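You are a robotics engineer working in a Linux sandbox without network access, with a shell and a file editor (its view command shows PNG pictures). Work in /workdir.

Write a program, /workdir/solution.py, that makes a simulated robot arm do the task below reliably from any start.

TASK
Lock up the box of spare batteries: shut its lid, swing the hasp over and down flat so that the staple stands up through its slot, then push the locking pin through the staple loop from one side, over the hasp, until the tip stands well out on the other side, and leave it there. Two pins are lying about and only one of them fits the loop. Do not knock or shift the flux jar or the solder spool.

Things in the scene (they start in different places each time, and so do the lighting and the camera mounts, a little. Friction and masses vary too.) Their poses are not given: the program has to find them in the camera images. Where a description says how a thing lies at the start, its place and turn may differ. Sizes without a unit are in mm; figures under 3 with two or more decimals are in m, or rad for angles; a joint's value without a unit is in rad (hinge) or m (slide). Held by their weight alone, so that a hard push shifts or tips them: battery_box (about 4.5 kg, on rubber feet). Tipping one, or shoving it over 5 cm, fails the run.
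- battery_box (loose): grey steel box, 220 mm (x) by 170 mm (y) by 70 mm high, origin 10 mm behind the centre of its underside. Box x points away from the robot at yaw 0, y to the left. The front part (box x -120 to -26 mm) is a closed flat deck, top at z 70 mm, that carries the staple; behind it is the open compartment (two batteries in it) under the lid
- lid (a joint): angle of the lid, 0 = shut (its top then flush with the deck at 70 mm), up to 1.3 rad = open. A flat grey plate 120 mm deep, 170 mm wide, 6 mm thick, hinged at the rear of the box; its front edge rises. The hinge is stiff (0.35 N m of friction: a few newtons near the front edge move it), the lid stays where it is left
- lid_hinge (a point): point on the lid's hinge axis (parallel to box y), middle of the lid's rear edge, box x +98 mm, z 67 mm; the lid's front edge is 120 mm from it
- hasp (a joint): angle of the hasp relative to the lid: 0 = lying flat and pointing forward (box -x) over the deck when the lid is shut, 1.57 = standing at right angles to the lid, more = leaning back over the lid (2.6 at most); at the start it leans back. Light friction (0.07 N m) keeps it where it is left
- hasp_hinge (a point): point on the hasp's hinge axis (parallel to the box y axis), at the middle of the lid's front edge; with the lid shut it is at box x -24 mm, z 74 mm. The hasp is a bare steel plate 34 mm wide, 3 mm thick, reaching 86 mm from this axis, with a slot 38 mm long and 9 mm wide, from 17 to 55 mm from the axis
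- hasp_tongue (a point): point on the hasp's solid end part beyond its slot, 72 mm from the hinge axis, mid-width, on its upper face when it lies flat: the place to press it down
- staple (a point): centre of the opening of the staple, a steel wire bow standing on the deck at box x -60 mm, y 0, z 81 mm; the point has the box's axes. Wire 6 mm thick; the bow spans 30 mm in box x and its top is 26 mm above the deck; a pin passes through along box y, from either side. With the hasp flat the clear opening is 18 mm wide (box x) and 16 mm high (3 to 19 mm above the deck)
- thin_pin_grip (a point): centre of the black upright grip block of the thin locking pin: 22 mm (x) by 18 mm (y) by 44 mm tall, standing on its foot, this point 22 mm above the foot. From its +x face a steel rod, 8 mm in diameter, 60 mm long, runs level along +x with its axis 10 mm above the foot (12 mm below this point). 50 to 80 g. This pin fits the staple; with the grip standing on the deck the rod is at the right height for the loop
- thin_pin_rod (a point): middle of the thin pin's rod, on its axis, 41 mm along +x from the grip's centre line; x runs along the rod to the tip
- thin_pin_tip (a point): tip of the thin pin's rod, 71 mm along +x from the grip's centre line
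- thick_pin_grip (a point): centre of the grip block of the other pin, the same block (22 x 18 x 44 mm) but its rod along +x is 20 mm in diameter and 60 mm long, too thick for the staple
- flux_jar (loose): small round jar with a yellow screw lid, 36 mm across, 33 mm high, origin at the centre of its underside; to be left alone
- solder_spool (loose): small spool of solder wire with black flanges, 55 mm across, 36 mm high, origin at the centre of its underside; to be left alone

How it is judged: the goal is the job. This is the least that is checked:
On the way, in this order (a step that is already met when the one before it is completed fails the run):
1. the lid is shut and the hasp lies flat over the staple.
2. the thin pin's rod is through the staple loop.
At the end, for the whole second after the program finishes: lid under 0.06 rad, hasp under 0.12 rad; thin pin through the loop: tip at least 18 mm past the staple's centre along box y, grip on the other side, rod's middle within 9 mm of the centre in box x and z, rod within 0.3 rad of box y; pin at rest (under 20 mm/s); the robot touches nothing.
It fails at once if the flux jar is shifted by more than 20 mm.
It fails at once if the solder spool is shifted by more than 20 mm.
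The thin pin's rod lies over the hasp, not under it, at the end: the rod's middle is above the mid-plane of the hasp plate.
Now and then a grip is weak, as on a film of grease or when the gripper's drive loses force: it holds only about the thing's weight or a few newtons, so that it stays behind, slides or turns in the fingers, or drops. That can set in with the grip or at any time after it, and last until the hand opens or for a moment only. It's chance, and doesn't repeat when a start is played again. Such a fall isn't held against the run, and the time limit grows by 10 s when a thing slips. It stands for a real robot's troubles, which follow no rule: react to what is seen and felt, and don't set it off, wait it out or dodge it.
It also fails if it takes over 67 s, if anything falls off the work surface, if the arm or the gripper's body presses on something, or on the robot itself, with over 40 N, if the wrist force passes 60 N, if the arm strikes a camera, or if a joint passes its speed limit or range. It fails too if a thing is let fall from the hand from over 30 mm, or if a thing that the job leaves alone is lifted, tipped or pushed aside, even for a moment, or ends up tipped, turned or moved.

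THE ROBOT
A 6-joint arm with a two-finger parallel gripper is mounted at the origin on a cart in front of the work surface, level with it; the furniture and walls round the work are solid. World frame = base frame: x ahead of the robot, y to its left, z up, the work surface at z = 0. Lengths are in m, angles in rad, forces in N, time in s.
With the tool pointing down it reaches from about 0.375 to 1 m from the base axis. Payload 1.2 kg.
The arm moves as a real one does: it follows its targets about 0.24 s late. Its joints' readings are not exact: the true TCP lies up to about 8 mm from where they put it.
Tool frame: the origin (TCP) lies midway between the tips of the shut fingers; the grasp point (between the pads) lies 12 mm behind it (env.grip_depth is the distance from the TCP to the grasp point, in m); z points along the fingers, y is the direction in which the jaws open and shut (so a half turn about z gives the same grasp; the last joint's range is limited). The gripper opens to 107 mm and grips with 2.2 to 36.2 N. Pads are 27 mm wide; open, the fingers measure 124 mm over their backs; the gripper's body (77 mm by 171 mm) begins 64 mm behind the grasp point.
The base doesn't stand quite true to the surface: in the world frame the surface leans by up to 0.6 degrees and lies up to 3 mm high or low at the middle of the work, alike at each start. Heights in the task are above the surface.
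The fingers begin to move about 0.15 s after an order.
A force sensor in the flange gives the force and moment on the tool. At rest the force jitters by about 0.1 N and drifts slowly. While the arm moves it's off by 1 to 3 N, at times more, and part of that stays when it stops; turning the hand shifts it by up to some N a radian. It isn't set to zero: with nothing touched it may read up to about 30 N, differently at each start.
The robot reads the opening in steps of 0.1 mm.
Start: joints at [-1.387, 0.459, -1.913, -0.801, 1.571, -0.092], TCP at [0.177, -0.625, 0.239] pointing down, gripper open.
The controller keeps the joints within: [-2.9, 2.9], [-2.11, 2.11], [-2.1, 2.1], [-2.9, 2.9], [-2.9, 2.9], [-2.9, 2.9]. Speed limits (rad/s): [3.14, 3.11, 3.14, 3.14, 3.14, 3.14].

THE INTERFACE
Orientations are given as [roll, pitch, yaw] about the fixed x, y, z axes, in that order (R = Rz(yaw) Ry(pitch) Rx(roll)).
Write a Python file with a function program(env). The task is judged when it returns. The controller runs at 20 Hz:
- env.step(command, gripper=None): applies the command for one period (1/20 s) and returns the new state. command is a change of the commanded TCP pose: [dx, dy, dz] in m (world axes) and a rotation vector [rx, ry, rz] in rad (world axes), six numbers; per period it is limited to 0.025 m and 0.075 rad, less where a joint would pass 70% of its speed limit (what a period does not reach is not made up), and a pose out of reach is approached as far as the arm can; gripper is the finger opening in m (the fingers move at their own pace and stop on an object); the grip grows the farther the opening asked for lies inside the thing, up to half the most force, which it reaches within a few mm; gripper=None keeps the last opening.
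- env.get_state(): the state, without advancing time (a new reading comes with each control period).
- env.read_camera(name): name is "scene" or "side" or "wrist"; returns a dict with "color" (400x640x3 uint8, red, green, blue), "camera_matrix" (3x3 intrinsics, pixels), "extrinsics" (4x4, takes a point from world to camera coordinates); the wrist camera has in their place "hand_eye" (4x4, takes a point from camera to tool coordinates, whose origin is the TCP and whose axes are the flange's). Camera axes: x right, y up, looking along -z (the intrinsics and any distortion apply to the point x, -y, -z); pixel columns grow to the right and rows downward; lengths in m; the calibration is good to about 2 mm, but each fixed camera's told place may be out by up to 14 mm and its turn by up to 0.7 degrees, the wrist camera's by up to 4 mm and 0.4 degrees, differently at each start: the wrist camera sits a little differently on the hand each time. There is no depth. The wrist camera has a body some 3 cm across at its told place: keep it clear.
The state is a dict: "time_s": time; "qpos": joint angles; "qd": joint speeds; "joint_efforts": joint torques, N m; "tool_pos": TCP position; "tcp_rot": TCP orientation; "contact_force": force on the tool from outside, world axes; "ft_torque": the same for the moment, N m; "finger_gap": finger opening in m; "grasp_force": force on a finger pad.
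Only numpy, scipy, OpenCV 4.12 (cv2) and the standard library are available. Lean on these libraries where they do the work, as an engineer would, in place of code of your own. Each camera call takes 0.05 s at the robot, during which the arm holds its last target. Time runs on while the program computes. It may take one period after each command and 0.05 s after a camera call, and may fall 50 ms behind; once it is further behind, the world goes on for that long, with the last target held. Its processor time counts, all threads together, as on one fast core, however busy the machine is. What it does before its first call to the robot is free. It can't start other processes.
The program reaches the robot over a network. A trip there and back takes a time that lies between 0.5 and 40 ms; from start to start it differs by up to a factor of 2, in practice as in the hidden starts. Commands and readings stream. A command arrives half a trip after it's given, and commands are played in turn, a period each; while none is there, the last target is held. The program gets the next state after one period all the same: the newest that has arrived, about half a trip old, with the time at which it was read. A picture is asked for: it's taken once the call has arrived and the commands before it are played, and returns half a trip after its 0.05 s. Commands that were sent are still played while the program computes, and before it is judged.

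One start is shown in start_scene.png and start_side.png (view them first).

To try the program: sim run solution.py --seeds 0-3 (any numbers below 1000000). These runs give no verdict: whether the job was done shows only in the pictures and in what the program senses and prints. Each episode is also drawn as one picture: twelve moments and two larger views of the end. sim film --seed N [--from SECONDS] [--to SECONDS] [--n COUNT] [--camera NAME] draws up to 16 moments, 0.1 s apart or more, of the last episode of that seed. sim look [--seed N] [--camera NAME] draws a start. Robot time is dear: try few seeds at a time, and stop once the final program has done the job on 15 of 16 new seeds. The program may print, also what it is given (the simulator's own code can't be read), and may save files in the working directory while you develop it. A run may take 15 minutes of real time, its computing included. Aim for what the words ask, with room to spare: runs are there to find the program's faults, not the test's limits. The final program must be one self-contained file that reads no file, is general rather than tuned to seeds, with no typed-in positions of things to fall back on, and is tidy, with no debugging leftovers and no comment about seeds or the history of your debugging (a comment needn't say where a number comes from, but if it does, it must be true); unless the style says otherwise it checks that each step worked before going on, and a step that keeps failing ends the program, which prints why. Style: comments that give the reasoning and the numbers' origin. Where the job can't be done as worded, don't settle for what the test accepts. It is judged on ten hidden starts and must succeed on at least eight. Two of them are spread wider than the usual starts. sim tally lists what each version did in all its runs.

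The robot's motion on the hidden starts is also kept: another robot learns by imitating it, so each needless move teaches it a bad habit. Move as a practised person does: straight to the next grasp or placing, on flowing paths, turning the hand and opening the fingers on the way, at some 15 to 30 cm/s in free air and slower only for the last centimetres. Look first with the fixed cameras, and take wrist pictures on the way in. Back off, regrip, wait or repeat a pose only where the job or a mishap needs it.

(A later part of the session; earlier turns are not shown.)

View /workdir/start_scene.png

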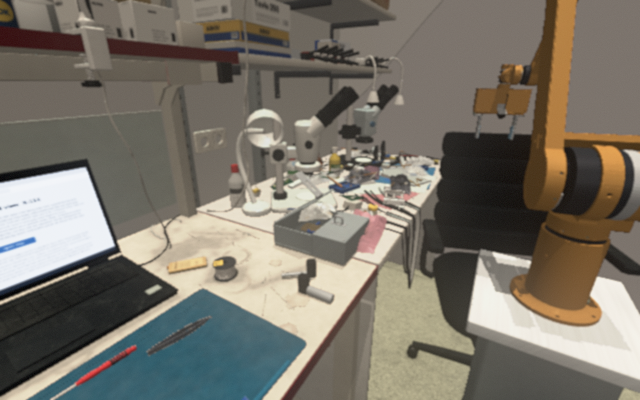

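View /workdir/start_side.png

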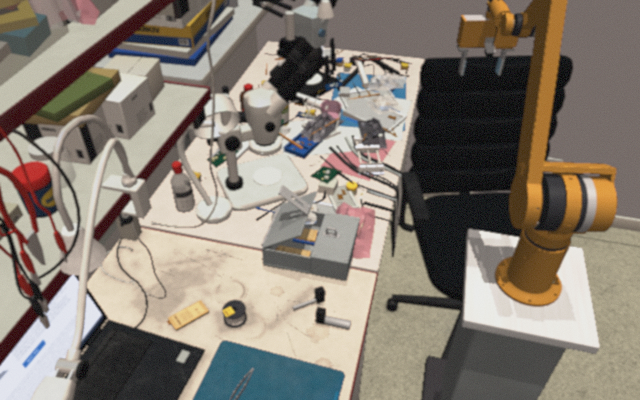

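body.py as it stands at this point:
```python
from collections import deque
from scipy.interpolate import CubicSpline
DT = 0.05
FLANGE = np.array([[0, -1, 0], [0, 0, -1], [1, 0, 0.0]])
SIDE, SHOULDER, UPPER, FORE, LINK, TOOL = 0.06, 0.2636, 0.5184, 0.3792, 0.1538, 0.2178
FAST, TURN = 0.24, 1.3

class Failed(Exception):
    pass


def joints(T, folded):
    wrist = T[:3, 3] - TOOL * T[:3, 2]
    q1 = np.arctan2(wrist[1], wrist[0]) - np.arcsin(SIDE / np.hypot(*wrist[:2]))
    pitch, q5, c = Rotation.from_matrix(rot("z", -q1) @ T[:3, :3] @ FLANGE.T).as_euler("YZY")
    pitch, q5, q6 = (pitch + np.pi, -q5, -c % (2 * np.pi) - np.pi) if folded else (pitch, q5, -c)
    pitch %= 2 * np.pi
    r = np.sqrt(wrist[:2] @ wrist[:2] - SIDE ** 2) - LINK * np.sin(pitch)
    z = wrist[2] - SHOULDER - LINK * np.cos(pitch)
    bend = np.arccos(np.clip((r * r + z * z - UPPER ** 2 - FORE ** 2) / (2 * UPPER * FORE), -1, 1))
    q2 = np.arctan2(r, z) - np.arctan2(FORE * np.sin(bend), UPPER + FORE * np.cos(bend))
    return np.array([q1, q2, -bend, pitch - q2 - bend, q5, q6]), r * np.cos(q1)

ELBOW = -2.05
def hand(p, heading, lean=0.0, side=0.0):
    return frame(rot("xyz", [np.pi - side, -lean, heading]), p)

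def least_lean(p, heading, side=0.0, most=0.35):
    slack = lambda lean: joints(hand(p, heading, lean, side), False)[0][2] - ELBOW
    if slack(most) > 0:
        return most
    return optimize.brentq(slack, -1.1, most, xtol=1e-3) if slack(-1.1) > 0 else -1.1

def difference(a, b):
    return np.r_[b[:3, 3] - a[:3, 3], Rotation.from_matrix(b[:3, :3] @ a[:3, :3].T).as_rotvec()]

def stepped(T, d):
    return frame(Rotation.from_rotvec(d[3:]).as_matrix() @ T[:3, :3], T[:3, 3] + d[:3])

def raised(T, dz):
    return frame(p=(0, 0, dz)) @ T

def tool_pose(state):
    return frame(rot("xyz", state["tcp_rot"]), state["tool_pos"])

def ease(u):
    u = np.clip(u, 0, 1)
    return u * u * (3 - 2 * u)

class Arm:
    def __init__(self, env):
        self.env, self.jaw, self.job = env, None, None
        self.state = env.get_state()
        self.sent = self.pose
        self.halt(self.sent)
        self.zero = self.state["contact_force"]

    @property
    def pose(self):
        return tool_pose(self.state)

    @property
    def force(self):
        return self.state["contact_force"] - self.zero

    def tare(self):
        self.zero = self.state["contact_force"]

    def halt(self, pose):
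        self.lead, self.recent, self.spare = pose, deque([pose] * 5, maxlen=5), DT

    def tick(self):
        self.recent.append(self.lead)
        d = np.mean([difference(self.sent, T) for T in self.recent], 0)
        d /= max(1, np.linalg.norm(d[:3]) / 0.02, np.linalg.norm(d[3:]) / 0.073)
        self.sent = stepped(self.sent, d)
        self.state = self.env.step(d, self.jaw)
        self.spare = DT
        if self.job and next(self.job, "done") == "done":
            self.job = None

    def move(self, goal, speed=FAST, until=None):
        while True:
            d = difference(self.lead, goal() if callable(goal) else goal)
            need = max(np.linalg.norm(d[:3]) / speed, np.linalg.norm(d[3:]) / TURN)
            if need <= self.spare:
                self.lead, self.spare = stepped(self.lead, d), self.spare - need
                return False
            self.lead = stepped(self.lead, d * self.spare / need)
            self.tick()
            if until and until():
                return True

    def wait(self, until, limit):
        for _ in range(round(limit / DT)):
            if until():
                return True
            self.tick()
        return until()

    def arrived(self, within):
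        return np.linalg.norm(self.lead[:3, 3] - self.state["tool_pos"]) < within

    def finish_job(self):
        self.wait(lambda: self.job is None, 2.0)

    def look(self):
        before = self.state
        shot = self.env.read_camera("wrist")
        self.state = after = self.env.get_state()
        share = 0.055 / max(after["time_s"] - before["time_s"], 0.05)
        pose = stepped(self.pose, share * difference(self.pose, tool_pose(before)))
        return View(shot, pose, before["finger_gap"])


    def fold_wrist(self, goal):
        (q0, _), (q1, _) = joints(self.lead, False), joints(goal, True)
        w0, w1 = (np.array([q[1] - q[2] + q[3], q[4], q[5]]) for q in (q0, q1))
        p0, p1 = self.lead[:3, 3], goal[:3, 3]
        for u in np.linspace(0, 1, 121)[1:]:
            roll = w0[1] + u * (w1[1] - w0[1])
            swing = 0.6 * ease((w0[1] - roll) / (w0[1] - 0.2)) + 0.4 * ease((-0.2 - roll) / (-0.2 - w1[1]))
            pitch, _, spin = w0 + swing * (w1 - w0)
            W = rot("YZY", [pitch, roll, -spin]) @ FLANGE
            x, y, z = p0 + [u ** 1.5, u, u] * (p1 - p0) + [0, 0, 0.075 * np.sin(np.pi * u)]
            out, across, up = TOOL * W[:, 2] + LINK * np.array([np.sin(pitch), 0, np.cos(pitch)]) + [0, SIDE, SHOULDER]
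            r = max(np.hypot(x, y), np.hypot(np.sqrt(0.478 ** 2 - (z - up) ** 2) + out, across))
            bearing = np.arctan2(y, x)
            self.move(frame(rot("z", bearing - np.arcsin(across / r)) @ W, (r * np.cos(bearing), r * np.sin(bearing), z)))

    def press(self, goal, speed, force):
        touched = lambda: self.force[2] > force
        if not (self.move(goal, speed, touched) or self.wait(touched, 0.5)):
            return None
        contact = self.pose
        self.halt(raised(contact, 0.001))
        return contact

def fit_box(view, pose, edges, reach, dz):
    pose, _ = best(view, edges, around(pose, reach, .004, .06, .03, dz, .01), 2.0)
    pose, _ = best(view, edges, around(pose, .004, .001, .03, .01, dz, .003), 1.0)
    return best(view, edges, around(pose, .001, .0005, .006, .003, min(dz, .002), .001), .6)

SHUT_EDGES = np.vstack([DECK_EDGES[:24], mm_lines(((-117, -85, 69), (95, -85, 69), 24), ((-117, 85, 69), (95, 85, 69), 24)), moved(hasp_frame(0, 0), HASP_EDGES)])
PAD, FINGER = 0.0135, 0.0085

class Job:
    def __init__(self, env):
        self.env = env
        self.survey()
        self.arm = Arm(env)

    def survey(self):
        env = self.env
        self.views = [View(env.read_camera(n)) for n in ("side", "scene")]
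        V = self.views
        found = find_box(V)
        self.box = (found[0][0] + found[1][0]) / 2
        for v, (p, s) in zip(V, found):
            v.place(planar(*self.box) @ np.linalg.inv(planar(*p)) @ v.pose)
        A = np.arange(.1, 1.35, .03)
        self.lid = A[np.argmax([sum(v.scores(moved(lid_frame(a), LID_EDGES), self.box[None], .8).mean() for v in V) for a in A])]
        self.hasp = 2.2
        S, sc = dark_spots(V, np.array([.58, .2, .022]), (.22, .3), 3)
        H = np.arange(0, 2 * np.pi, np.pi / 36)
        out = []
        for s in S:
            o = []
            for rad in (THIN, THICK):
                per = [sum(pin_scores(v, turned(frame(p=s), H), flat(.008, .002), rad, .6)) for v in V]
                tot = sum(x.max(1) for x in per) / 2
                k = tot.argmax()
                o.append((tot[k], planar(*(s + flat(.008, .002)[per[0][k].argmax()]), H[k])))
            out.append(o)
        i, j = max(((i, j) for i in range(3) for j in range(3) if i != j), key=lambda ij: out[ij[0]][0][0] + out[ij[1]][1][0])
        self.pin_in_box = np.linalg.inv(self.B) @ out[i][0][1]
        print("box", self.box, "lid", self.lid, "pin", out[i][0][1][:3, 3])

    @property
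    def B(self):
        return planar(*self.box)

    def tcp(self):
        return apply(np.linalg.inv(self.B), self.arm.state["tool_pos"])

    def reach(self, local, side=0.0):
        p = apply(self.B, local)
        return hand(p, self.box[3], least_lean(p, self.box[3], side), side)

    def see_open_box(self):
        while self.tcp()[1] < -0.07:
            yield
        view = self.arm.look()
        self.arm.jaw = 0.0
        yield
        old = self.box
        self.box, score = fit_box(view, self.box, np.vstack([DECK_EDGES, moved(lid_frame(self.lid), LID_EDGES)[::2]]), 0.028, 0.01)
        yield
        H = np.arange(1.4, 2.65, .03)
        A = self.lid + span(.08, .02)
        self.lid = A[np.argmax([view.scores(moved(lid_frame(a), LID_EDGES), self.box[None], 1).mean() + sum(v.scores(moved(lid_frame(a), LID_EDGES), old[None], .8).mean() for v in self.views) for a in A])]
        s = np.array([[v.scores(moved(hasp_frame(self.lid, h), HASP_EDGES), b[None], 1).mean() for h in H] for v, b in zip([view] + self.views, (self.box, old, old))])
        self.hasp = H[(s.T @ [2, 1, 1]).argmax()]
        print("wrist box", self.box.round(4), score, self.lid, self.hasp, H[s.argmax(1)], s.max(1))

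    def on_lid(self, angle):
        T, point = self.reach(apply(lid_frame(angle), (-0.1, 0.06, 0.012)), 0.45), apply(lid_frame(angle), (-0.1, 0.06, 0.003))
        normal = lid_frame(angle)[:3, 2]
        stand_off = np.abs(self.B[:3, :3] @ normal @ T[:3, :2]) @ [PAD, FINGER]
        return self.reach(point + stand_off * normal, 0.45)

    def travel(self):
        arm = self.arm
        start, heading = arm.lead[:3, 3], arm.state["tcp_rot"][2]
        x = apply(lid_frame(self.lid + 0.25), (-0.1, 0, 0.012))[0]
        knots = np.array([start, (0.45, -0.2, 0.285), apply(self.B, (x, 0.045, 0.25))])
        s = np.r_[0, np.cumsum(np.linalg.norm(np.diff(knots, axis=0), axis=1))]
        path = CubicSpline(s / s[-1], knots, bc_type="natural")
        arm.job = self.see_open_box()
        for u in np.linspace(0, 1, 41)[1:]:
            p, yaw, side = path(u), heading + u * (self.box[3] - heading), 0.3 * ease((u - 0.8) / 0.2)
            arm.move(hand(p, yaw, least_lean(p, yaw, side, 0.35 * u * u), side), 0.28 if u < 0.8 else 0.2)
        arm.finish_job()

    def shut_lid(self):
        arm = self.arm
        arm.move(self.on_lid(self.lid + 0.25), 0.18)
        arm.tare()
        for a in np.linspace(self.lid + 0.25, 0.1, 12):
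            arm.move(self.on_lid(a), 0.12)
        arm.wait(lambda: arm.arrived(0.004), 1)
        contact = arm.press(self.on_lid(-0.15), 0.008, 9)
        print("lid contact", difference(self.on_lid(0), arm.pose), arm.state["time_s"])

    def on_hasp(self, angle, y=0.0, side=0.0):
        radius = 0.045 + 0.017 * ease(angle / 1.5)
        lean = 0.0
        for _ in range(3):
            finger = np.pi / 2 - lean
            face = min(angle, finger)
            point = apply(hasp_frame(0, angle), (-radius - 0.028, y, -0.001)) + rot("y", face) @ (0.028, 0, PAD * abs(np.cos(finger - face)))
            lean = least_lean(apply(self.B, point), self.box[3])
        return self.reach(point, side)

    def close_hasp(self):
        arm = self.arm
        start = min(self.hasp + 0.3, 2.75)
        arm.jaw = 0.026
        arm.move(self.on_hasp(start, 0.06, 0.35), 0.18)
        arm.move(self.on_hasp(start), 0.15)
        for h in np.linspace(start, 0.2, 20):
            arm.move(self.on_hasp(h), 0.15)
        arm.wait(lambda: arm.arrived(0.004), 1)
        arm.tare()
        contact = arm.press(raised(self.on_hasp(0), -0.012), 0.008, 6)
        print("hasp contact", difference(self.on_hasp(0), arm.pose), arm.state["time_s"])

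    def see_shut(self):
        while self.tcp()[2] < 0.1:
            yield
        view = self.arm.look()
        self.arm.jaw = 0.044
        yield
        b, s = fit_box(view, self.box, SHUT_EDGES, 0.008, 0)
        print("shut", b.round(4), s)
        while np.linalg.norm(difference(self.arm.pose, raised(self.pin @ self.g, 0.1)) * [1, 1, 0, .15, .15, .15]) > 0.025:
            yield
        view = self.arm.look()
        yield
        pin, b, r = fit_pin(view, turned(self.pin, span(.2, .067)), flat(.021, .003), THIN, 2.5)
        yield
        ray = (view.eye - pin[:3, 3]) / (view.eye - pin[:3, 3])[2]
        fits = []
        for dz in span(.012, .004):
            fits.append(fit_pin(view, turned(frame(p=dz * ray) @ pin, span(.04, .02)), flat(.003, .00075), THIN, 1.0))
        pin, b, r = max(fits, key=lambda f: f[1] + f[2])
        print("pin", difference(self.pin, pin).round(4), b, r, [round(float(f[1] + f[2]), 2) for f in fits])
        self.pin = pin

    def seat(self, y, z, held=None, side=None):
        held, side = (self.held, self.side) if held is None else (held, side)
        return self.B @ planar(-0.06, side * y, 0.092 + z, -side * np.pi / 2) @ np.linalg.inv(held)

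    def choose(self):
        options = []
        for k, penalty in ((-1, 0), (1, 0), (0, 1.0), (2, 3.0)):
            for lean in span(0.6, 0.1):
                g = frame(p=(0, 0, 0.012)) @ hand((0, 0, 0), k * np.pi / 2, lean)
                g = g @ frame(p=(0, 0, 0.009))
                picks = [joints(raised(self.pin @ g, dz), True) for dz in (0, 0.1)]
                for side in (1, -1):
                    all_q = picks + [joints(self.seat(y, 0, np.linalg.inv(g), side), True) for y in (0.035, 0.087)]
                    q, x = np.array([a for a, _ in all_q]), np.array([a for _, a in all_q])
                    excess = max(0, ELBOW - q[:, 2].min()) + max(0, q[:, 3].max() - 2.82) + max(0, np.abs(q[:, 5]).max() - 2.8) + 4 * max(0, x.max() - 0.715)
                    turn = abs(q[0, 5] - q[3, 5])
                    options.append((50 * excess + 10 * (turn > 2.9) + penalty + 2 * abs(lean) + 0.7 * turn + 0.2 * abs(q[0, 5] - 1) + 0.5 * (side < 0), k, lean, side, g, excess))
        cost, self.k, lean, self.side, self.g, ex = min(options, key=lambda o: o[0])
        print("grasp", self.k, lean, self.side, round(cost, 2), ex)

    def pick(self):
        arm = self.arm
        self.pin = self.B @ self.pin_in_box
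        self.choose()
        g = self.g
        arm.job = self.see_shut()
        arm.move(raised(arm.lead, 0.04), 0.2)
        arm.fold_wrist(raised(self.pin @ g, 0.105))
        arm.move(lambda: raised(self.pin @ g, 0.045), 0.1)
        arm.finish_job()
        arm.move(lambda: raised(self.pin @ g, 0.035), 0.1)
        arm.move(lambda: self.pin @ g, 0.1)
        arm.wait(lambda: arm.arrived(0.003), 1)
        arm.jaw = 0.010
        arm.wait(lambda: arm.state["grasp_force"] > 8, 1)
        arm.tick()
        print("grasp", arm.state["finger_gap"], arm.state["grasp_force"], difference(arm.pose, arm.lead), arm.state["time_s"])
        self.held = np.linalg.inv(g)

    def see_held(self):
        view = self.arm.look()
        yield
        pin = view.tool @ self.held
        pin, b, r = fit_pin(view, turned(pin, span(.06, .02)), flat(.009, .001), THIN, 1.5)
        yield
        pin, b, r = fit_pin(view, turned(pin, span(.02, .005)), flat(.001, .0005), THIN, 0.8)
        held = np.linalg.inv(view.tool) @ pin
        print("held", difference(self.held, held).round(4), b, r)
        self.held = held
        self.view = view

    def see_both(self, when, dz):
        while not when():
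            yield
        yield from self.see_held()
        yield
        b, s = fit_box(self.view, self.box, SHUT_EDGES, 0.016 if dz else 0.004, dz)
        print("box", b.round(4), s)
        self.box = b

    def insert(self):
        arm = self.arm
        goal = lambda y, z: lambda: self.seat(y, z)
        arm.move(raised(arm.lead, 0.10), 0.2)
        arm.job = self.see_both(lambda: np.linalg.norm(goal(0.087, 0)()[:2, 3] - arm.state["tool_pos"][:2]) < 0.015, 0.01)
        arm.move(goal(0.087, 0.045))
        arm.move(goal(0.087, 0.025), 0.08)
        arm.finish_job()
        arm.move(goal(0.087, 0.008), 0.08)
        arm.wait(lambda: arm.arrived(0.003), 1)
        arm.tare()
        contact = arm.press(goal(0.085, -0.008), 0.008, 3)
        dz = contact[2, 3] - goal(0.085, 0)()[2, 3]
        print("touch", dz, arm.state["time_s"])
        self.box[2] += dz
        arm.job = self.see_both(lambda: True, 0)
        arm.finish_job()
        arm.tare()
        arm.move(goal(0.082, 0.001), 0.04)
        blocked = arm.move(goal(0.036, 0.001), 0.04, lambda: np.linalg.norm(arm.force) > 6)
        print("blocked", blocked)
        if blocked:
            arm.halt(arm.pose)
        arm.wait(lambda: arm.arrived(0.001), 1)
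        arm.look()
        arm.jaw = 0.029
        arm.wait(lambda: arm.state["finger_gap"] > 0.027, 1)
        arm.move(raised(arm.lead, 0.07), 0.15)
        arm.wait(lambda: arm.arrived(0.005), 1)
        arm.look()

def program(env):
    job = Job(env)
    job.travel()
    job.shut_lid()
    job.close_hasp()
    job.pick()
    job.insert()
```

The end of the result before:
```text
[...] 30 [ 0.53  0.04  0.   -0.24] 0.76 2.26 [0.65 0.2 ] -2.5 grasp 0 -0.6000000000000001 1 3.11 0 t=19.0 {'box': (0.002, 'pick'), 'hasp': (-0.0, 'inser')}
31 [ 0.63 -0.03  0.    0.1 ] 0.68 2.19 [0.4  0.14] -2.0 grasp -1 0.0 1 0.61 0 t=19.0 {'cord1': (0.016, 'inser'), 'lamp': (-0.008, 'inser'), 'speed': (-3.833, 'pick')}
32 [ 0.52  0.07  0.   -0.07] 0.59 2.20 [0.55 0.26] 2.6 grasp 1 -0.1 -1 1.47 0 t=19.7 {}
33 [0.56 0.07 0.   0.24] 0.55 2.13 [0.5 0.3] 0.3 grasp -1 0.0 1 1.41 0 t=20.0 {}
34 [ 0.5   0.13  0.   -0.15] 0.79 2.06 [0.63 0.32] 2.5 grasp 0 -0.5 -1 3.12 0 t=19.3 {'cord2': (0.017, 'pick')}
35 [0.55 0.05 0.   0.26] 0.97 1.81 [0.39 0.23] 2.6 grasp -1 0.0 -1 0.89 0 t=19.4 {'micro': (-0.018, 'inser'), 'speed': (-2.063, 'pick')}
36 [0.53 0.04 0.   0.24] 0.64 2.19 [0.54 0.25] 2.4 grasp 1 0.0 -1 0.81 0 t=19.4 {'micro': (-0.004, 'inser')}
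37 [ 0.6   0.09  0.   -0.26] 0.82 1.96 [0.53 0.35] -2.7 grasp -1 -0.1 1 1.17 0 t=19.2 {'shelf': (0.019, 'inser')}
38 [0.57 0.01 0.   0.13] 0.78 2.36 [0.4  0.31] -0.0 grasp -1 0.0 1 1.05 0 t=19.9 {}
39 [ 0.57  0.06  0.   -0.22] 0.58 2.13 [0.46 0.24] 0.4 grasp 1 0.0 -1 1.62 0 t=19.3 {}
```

```bash
cd /workdir; python3 - <<'E'
s=open('body.py').read()
s=s.replace("q5, q6]), r * np.cos(q1)","q5, q6]), r * np.array([np.cos(q1), np.sin(q1)])")
s=s.replace("d = np.mean([difference(self.sent, T) for T in self.recent], 0)","d = np.mean([difference(self.sent, T) for T in ([self.recent[2]] if self.exact else self.recent)], 0)")
s=s.replace("self.env, self.jaw, self.job = env, None, None","self.env, self.jaw, self.job, self.exact = env, None, None, False")
s=s.replace("            bearing = np.arctan2(y, x)\n","            bearing = np.arctan2(y, x)\n            self.exact = -0.6 < roll < 0.5\n")
a=s.index("    def choose");b=s.index("    def pick")
s=s[:a]+'''    def strain(self, T, floor):
        q, (x, y) = joints(T, True)
        limits = max(0, ELBOW - q[2]) + max(0, q[3] - 2.82) + max(0, abs(q[5]) - 2.8)
        clutter = max(0, x - np.interp(y, [-0.2, -0.12, -0.04, 0.06, 0.13, 0.22, 0.28], [0.55, 0.585, 0.675, 0.69, 0.735, 0.735, 0.715]))
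        body = apply(np.linalg.inv(self.B) @ T, BODY)
        over_box = (np.abs(body[:, :2] + [0.01, 0]) < [0.12, 0.095]).all(1)
        near_staple = (np.abs(body[:, :2] + [0.06, 0]) < [0.035, 0.025]).all(1)
        low = max(0, (0.055 + 0.025 * over_box + 0.026 * near_staple - body[:, 2]).max())
        return limits + 4 * (clutter + low), q[5]

    def choose(self):
        options = []
        for k, penalty in ((-1, 0), (1, 0), (0, 1.0), (2, 3.0)):
            for lean in span(0.6, 0.1):
                g = frame(p=(0, 0, 0.012)) @ hand((0, 0, 0), k * np.pi / 2, lean)
                g = g @ frame(p=(0, 0, 0.009))
                picks = [self.strain(raised(self.pin @ g, dz), 0) for dz in (0, 0.1)]
                for side in (1, -1):
                    strain, q6 = np.array(picks + [self.strain(self.seat(y, 0, np.linalg.inv(g), side), 0) for y in (0.035, 0.087)]).T
                    turn = abs(q6[0] - q6[3])
                    options.append((50 * strain.max() + 10 * (turn > 3.0) + penalty + 2 * abs(lean) + 0.7 * turn + 0.2 * abs(q6[0] - 1) + 0.7 * (side < 0), k, lean, side, g, strain.max()))
        cost, self.k, lean, self.side, self.g, ex = min(options, key=lambda o: o[0])
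        print("grasp", self.k, round(lean, 1), self.side, round(cost, 2), round(ex, 3))

'''+s[b:]
s=s.replace("PAD, FINGER = 0.0135, 0.0085","PAD, FINGER = 0.0135, 0.0085\nBODY = grid([-0.0385, 0.0385], np.linspace(-0.0855, 0.0855, 9), [-0.076])")
open('body.py','w').write(s)
E
cat vis.py body.py wrap.py > dev.py; OMP_NUM_THREADS=1 python3 mock.py 0 48 | sort -n;  python3 mock.py 1 | grep pick | head -90 | awk 'NR%2'
```

```text
0 [ 0.59  0.01  0.   -0.28] 0.41 2.28 [0.55 0.34] 2.0 grasp 1 -0.3 -1 1.5 0.0 t=20.0 {}
1 [ 0.57  0.14  0.   -0.21] 0.97 1.95 [0.52 0.31] -0.6 grasp -1 0.0 1 1.07 0.0 t=20.3 {}
2 [0.54 0.02 0.   0.19] 0.46 2.14 [0.61 0.17] -2.8 grasp 0 -0.2 1 2.76 0.0 t=18.7 {'shelf': (0.007, 'pick')}
3 [0.51 0.   0.   0.18] 0.75 1.81 [0.52 0.24] -2.1 grasp -1 0.0 1 0.74 0.0 t=18.1 {'low': (0.019, 'pick')}
4 [0.63 0.06 0.   0.29] 0.45 2.14 [0.5  0.31] -2.0 grasp -1 -0.2 1 1.21 0.0 t=18.8 {}
5 [0.61 0.11 0.   0.01] 0.57 1.79 [0.4  0.35] 1.0 grasp -1 0.0 1 2.1 0.0 t=21.6 {'shelf': (0.005, 'inser'), 'hasp': (0.019, 'close')}
6 [ 0.58  0.03  0.   -0.08] 0.62 2.39 [0.58 0.28] -1.1 grasp -1 -0.2 1 0.88 0.0 t=19.2 {}
7 [0.59 0.13 0.   0.17] 0.54 1.95 [0.54 0.25] 3.1 grasp -1 0.0 1 1.46 0.0 t=19.6 {}
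8 [ 0.55  0.15  0.   -0.11] 0.87 2.32 [0.61 0.35] -2.4 grasp -1 -0.4 1 1.48 0.0 t=19.2 {}
9 [0.62 0.01 0.   0.06] 0.87 2.22 [0.4  0.23] -0.1 grasp -1 -0.2 1 1.66 0.0 t=20.4 {}
10 [ 0.63 -0.    0.    0.2 ] 0.49 2.08 [0.43 0.28] 2.1 grasp 0 0.6 1 4.12 0.0 t=20.7 {'q4': (-0.156, 'inser')}
11 [0.52 0.05 0.   0.06] 0.42 1.85 [0.54 0.28] -1.4 grasp -1 0.0 1 0.23 0.0 t=18.3 {'low': (0.018, 'pick')}
12 [ 0.54  0.14  0.   -0.19] 0.51 1.98 [0.59 0.34] 2.7 grasp 1 -0.4 -1 2.48 0.0 t=20.0 {'shelf': (0.015, 'pick')}
13 [0.62 0.12 0.   0.19] 0.56 1.80 [0.43 0.31] -0.0 grasp -1 0.0 1 1.18 0.0 t=20.1 {'shelf': (0.003, 'inser'), 'hasp': (0.019, 'close')}
14 [0.62 0.03 0.   0.12] 0.92 2.17 [0.55 0.3 ] 1.4 grasp 1 -0.6 -1 2.67 0.0 t=19.6 {}
15 [ 0.6   0.12  0.   -0.09] 0.43 2.12 [0.53 0.34] 1.8 grasp 1 -0.1 -1 1.22 0.0 t=19.9 {}
16 [ 0.58  0.04  0.   -0.24] 0.61 2.15 [0.4  0.32] 2.2 grasp 1 -0.2 -1 1.44 0.0 t=20.2 {}
17 [ 0.62 -0.01  0.    0.03] 0.62 1.89 [0.51 0.22] 0.7 grasp -1 -0.2 1 2.43 0.0 t=21.0 {'hasp': (0.02, 'close')}
18 [ 0.56  0.1   0.   -0.13] 0.45 2.38 [0.56 0.27] 0.5 grasp 1 -0.1 -1 2.0 0.0 t=19.4 {}
19 [ 0.56  0.14  0.   -0.14] 0.44 1.95 [0.61 0.3 ] 0.2 grasp 2 -0.3 1 5.17 0.0 t=19.8 {'shelf': (0.019, 'pick'), 'box': (0.015, 'pick')}
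20 [ 0.54  0.05  0.   -0.23] 0.71 2.02 [0.6  0.23] 0.9 grasp 1 -0.3 -1 1.99 0.0 t=18.9 {}
21 [0.61 0.08 0.   0.13] 0.45 2.16 [0.59 0.35] -1.8 grasp -1 -0.2 1 0.93 0.0 t=19.1 {'cord2': (0.013, 'pick')}
22 [ 0.55 -0.    0.   -0.25] 0.79 2.05 [0.41 0.25] 0.7 grasp -1 0.0 1 2.06 0.0 t=21.0 {}
23 [ 0.6   0.08  0.   -0.22] 0.47 2.17 [0.6  0.23] -0.5 grasp -1 -0.3 1 1.85 0.0 t=20.0 {'shelf': (0.002, 'pick'), 'box': (0.015, 'pick'), 'hasp': (0.017, 'inser')}
24 [0.55 0.04 0.   0.04] 0.70 2.12 [0.56 0.32] -2.6 grasp -1 -0.1 1 1.28 0.0 t=18.8 {}
25 [ 0.52 -0.04  0.   -0.17] 0.62 1.75 [0.45 0.35] 1.8 grasp 1 -0.1 -1 1.51 0.002 t=19.4 {'micro': (0.015, 'inser'), 'hasp': (0.019, 'shut_')}
26 [ 0.57  0.    0.   -0.26] 0.83 2.28 [0.55 0.27] -2.1 grasp -1 -0.1 1 0.6 0.0 t=19.0 {}
27 [ 0.6   0.02  0.   -0.23] 0.59 2.36 [0.48 0.34] -0.6 grasp -1 -0.1 1 1.06 0.0 t=20.0 {}
28 [0.62 0.13 0.   0.16] 0.42 1.78 [0.49 0.32] 2.8 grasp -1 0.0 1 1.86 0.0 t=19.9 {'shelf': (0.004, 'inser'), 'hasp': (0.018, 'close')}
29 [0.51 0.06 0.   0.01] 0.56 1.83 [0.4  0.18] 1.8 grasp 1 -0.1 -1 1.29 0.0 t=18.6 {}
30 [ 0.53  0.04  0.   -0.24] 0.76 2.26 [0.65 0.2 ] -2.5 grasp 0 -0.5 1 5.05 0.043 t=19.1 {'shelf': (0.003, 'pick'), 'box': (0.005, 'pick'), 'hasp': (0.004, 'inser')}
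31 [ 0.63 -0.03  0.    0.1 ] 0.68 2.19 [0.4  0.14] -2.0 grasp -1 -0.4 1 1.46 0.0 t=18.6 {'lamp': (0.017, 'close')}
32 [ 0.52  0.07  0.   -0.07] 0.59 2.20 [0.55 0.26] 2.6 grasp 1 0.0 -1 1.45 0.0 t=19.7 {}
33 [0.56 0.07 0.   0.24] 0.55 2.13 [0.5 0.3] 0.3 grasp -1 0.0 1 1.41 0.0 t=20.0 {}
34 [ 0.5   0.13  0.   -0.15] 0.79 2.06 [0.63 0.32] 2.5 grasp -1 0.5 1 2.86 0.0 t=20.0 {'shelf': (0.005, 'pick')}
35 [0.55 0.05 0.   0.26] 0.97 1.81 [0.39 0.23] 2.6 grasp -1 0.4 -1 1.9 0.0 t=19.4 {}
36 [0.53 0.04 0.   0.24] 0.64 2.19 [0.54 0.25] 2.4 grasp 1 -0.3 -1 1.63 0.0 t=19.3 {}
37 [ 0.6   0.09  0.   -0.26] 0.82 1.96 [0.53 0.35] -2.7 grasp -1 0.0 1 0.95 0.0 t=19.3 {'shelf': (0.009, 'inser')}
38 [0.57 0.01 0.   0.13] 0.78 2.36 [0.4  0.31] -0.0 grasp -1 0.0 1 1.05 0.0 t=19.9 {}
39 [ 0.57  0.06  0.   -0.22] 0.58 2.13 [0.46 0.24] 0.4 grasp -1 0.0 1 1.94 0.0 t=21.0 {}
40 [0.6  0.09 0.   0.27] 0.44 2.20 [0.57 0.29] -2.4 grasp -1 -0.2 1 1.43 0.0 t=18.9 {}
41 [ 0.63  0.11  0.   -0.22] 0.90 2.30 [0.49 0.27] 1.5 grasp 1 -0.2 -1 1.43 0.0 t=20.1 {'shelf': (-0.0, 'shut_')}
42 [0.61 0.04 0.   0.22] 0.82 1.81 [0.43 0.23] -0.8 grasp -1 -0.1 1 0.69 0.0 t=19.1 {'hasp': (0.02, 'close')}
43 [ 0.59 -0.03  0.   -0.29] 0.90 2.13 [0.46 0.3 ] -1.5 grasp -1 -0.2 1 0.58 0.0 t=19.5 {}
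44 [ 0.52  0.01  0.   -0.06] 0.98 1.86 [0.59 0.27] 2.9 grasp 1 -0.4 -1 2.44 0.0 t=19.9 {'shelf': (0.01, 'pick')}
45 [0.58 0.06 0.   0.16] 0.89 2.08 [0.62 0.31] 0.6 grasp 1 -0.6 -1 4.38 0.022 t=19.2 {'speed': (-0.455, 'pick')}
46 [ 0.63 -0.03  0.   -0.14] 0.77 2.36 [0.42 0.27] 1.7 grasp 1 -0.6 -1 2.37 0.0 t=20.1 {'micro': (0.019, 'close'), 'lamp': (0.013, 'close')}
47 [ 0.6   0.1   0.   -0.02] 0.46 2.38 [0.63 0.25] 2.0 grasp 1 -0.3 -1 1.61 0.0 t=19.8 {'shelf': (-0.001, 'pick'), 'box': (0.015, 'pick'), 'hasp': (0.02, 'inser')}
pick [0.505 0.155 0.08 ] [ 0.12  0.63 -2.05 -0.67  1.72  0.3 ] 0.03
pick [0.505 0.155 0.09 ] [ 0.12  0.62 -2.05 -0.64  1.72  0.3 ] 0.29
pick [0.505 0.156 0.107] [ 0.13  0.58 -2.03 -0.6   1.71  0.3 ] 0.49
pick [0.505 0.158 0.12 ] [ 0.15  0.56 -2.01 -0.54  1.66  0.3 ] 0.62
pick [0.505 0.162 0.128] [ 0.19  0.56 -1.97 -0.47  1.58  0.29] 0.9
pick [0.505 0.166 0.135] [ 0.23  0.57 -1.92 -0.37  1.5   0.27] 1.01
pick [0.505 0.169 0.14 ] [ 0.27  0.59 -1.86 -0.26  1.42  0.25] 1.09
pick [0.505 0.173 0.145] [ 0.31  0.61 -1.8  -0.15  1.35  0.22] 1.1
pick [0.505 0.176 0.15 ] [ 0.34  0.63 -1.74 -0.04  1.29  0.2 ] 1.1
pick [0.505 0.179 0.154] [ 0.37  0.66 -1.69  0.07  1.23  0.17] 1.07
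pick [0.505 0.181 0.158] [ 0.39  0.69 -1.64  0.17  1.17  0.15] 1.04
pick [0.506 0.184 0.161] [ 0.42  0.72 -1.59  0.27  1.11  0.12] 1.01
pick [0.506 0.187 0.165] [ 0.44  0.76 -1.55  0.37  1.06  0.09] 0.97
pick [0.506 0.189 0.168] [ 0.46  0.79 -1.51  0.47  1.    0.06] 0.93
pick [0.506 0.192 0.171] [ 0.49  0.81 -1.48  0.56  0.95  0.04] 0.89
pick [0.506 0.195 0.174] [ 0.51  0.84 -1.45  0.64  0.89  0.01] 0.85
pick [0.506 0.197 0.177] [ 0.53  0.86 -1.43  0.73  0.84 -0.02] 0.81
pick [0.506 0.2   0.18 ] [ 0.55  0.88 -1.42  0.8   0.78 -0.05] 0.77
pick [0.507 0.203 0.182] [ 0.57  0.9  -1.41  0.88  0.73 -0.07] 0.73
pick [0.507 0.205 0.185] [ 0.59  0.92 -1.4   0.95  0.67 -0.1 ] 0.69
pick [0.507 0.208 0.188] [ 0.61  0.93 -1.41  1.01  0.6  -0.12] 0.65
pick [0.507 0.211 0.19 ] [ 0.63  0.93 -1.42  1.08  0.54 -0.15] 0.67
pick [0.507 0.215 0.192] [ 0.65  0.93 -1.44  1.13  0.47 -0.17] 0.74
pick [0.508 0.219 0.194] [ 0.67  0.92 -1.47  1.18  0.39 -0.19] 0.84
pick [0.508 0.223 0.197] [ 0.69  0.9  -1.51  1.21  0.29 -0.21] 0.99
pick [0.509 0.229 0.198] [ 0.7   0.86 -1.56  1.21  0.18 -0.21] 1.14
pick [0.509 0.234 0.199] [ 0.72  0.82 -1.62  1.19  0.06 -0.21] 1.19
pick [0.51  0.24  0.199] [ 0.72  0.77 -1.68  1.18 -0.06 -0.21] 1.25
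pick [0.51  0.246 0.198] [ 0.72  0.73 -1.74  1.16 -0.19 -0.21] 1.3
pick [0.511 0.252 0.195] [ 0.72  0.7  -1.78  1.18 -0.32 -0.22] 1.27
pick [0.511 0.258 0.192] [ 0.71  0.68 -1.79  1.25 -0.43 -0.24] 1.08
pick [0.512 0.262 0.189] [ 0.7   0.67 -1.77  1.35 -0.53 -0.26] 1.12
pick [0.512 0.267 0.186] [ 0.69  0.67 -1.74  1.46 -0.62 -0.29] 1.1
pick [0.512 0.271 0.182] [ 0.67  0.68 -1.71  1.58 -0.7  -0.31] 1.18
pick [0.513 0.274 0.178] [ 0.66  0.7  -1.66  1.7  -0.78 -0.34] 1.22
pick [0.513 0.278 0.175] [ 0.64  0.72 -1.6   1.82 -0.86 -0.37] 1.25
pick [0.514 0.282 0.17 ] [ 0.62  0.74 -1.54  1.95 -0.94 -0.4 ] 1.26
pick [0.514 0.286 0.166] [ 0.6   0.78 -1.48  2.07 -1.02 -0.43] 1.26
pick [0.514 0.29  0.161] [ 0.58  0.81 -1.4   2.2  -1.1  -0.46] 1.23
pick [0.515 0.294 0.155] [ 0.55  0.85 -1.33  2.32 -1.19 -0.49] 1.18
pick [0.515 0.298 0.149] [ 0.53  0.9  -1.26  2.43 -1.28 -0.51] 1.06
pick [0.516 0.303 0.142] [ 0.5   0.94 -1.2   2.51 -1.39 -0.54] 1.1
pick [0.517 0.309 0.134] [ 0.47  0.97 -1.16  2.56 -1.5  -0.55] 0.95
pick [0.517 0.311 0.125] [ 0.45  0.99 -1.14  2.57 -1.56 -0.56] 0.5
pick [0.517 0.312 0.115] [ 0.44  1.01 -1.15  2.56 -1.57 -0.56] 0.15
```

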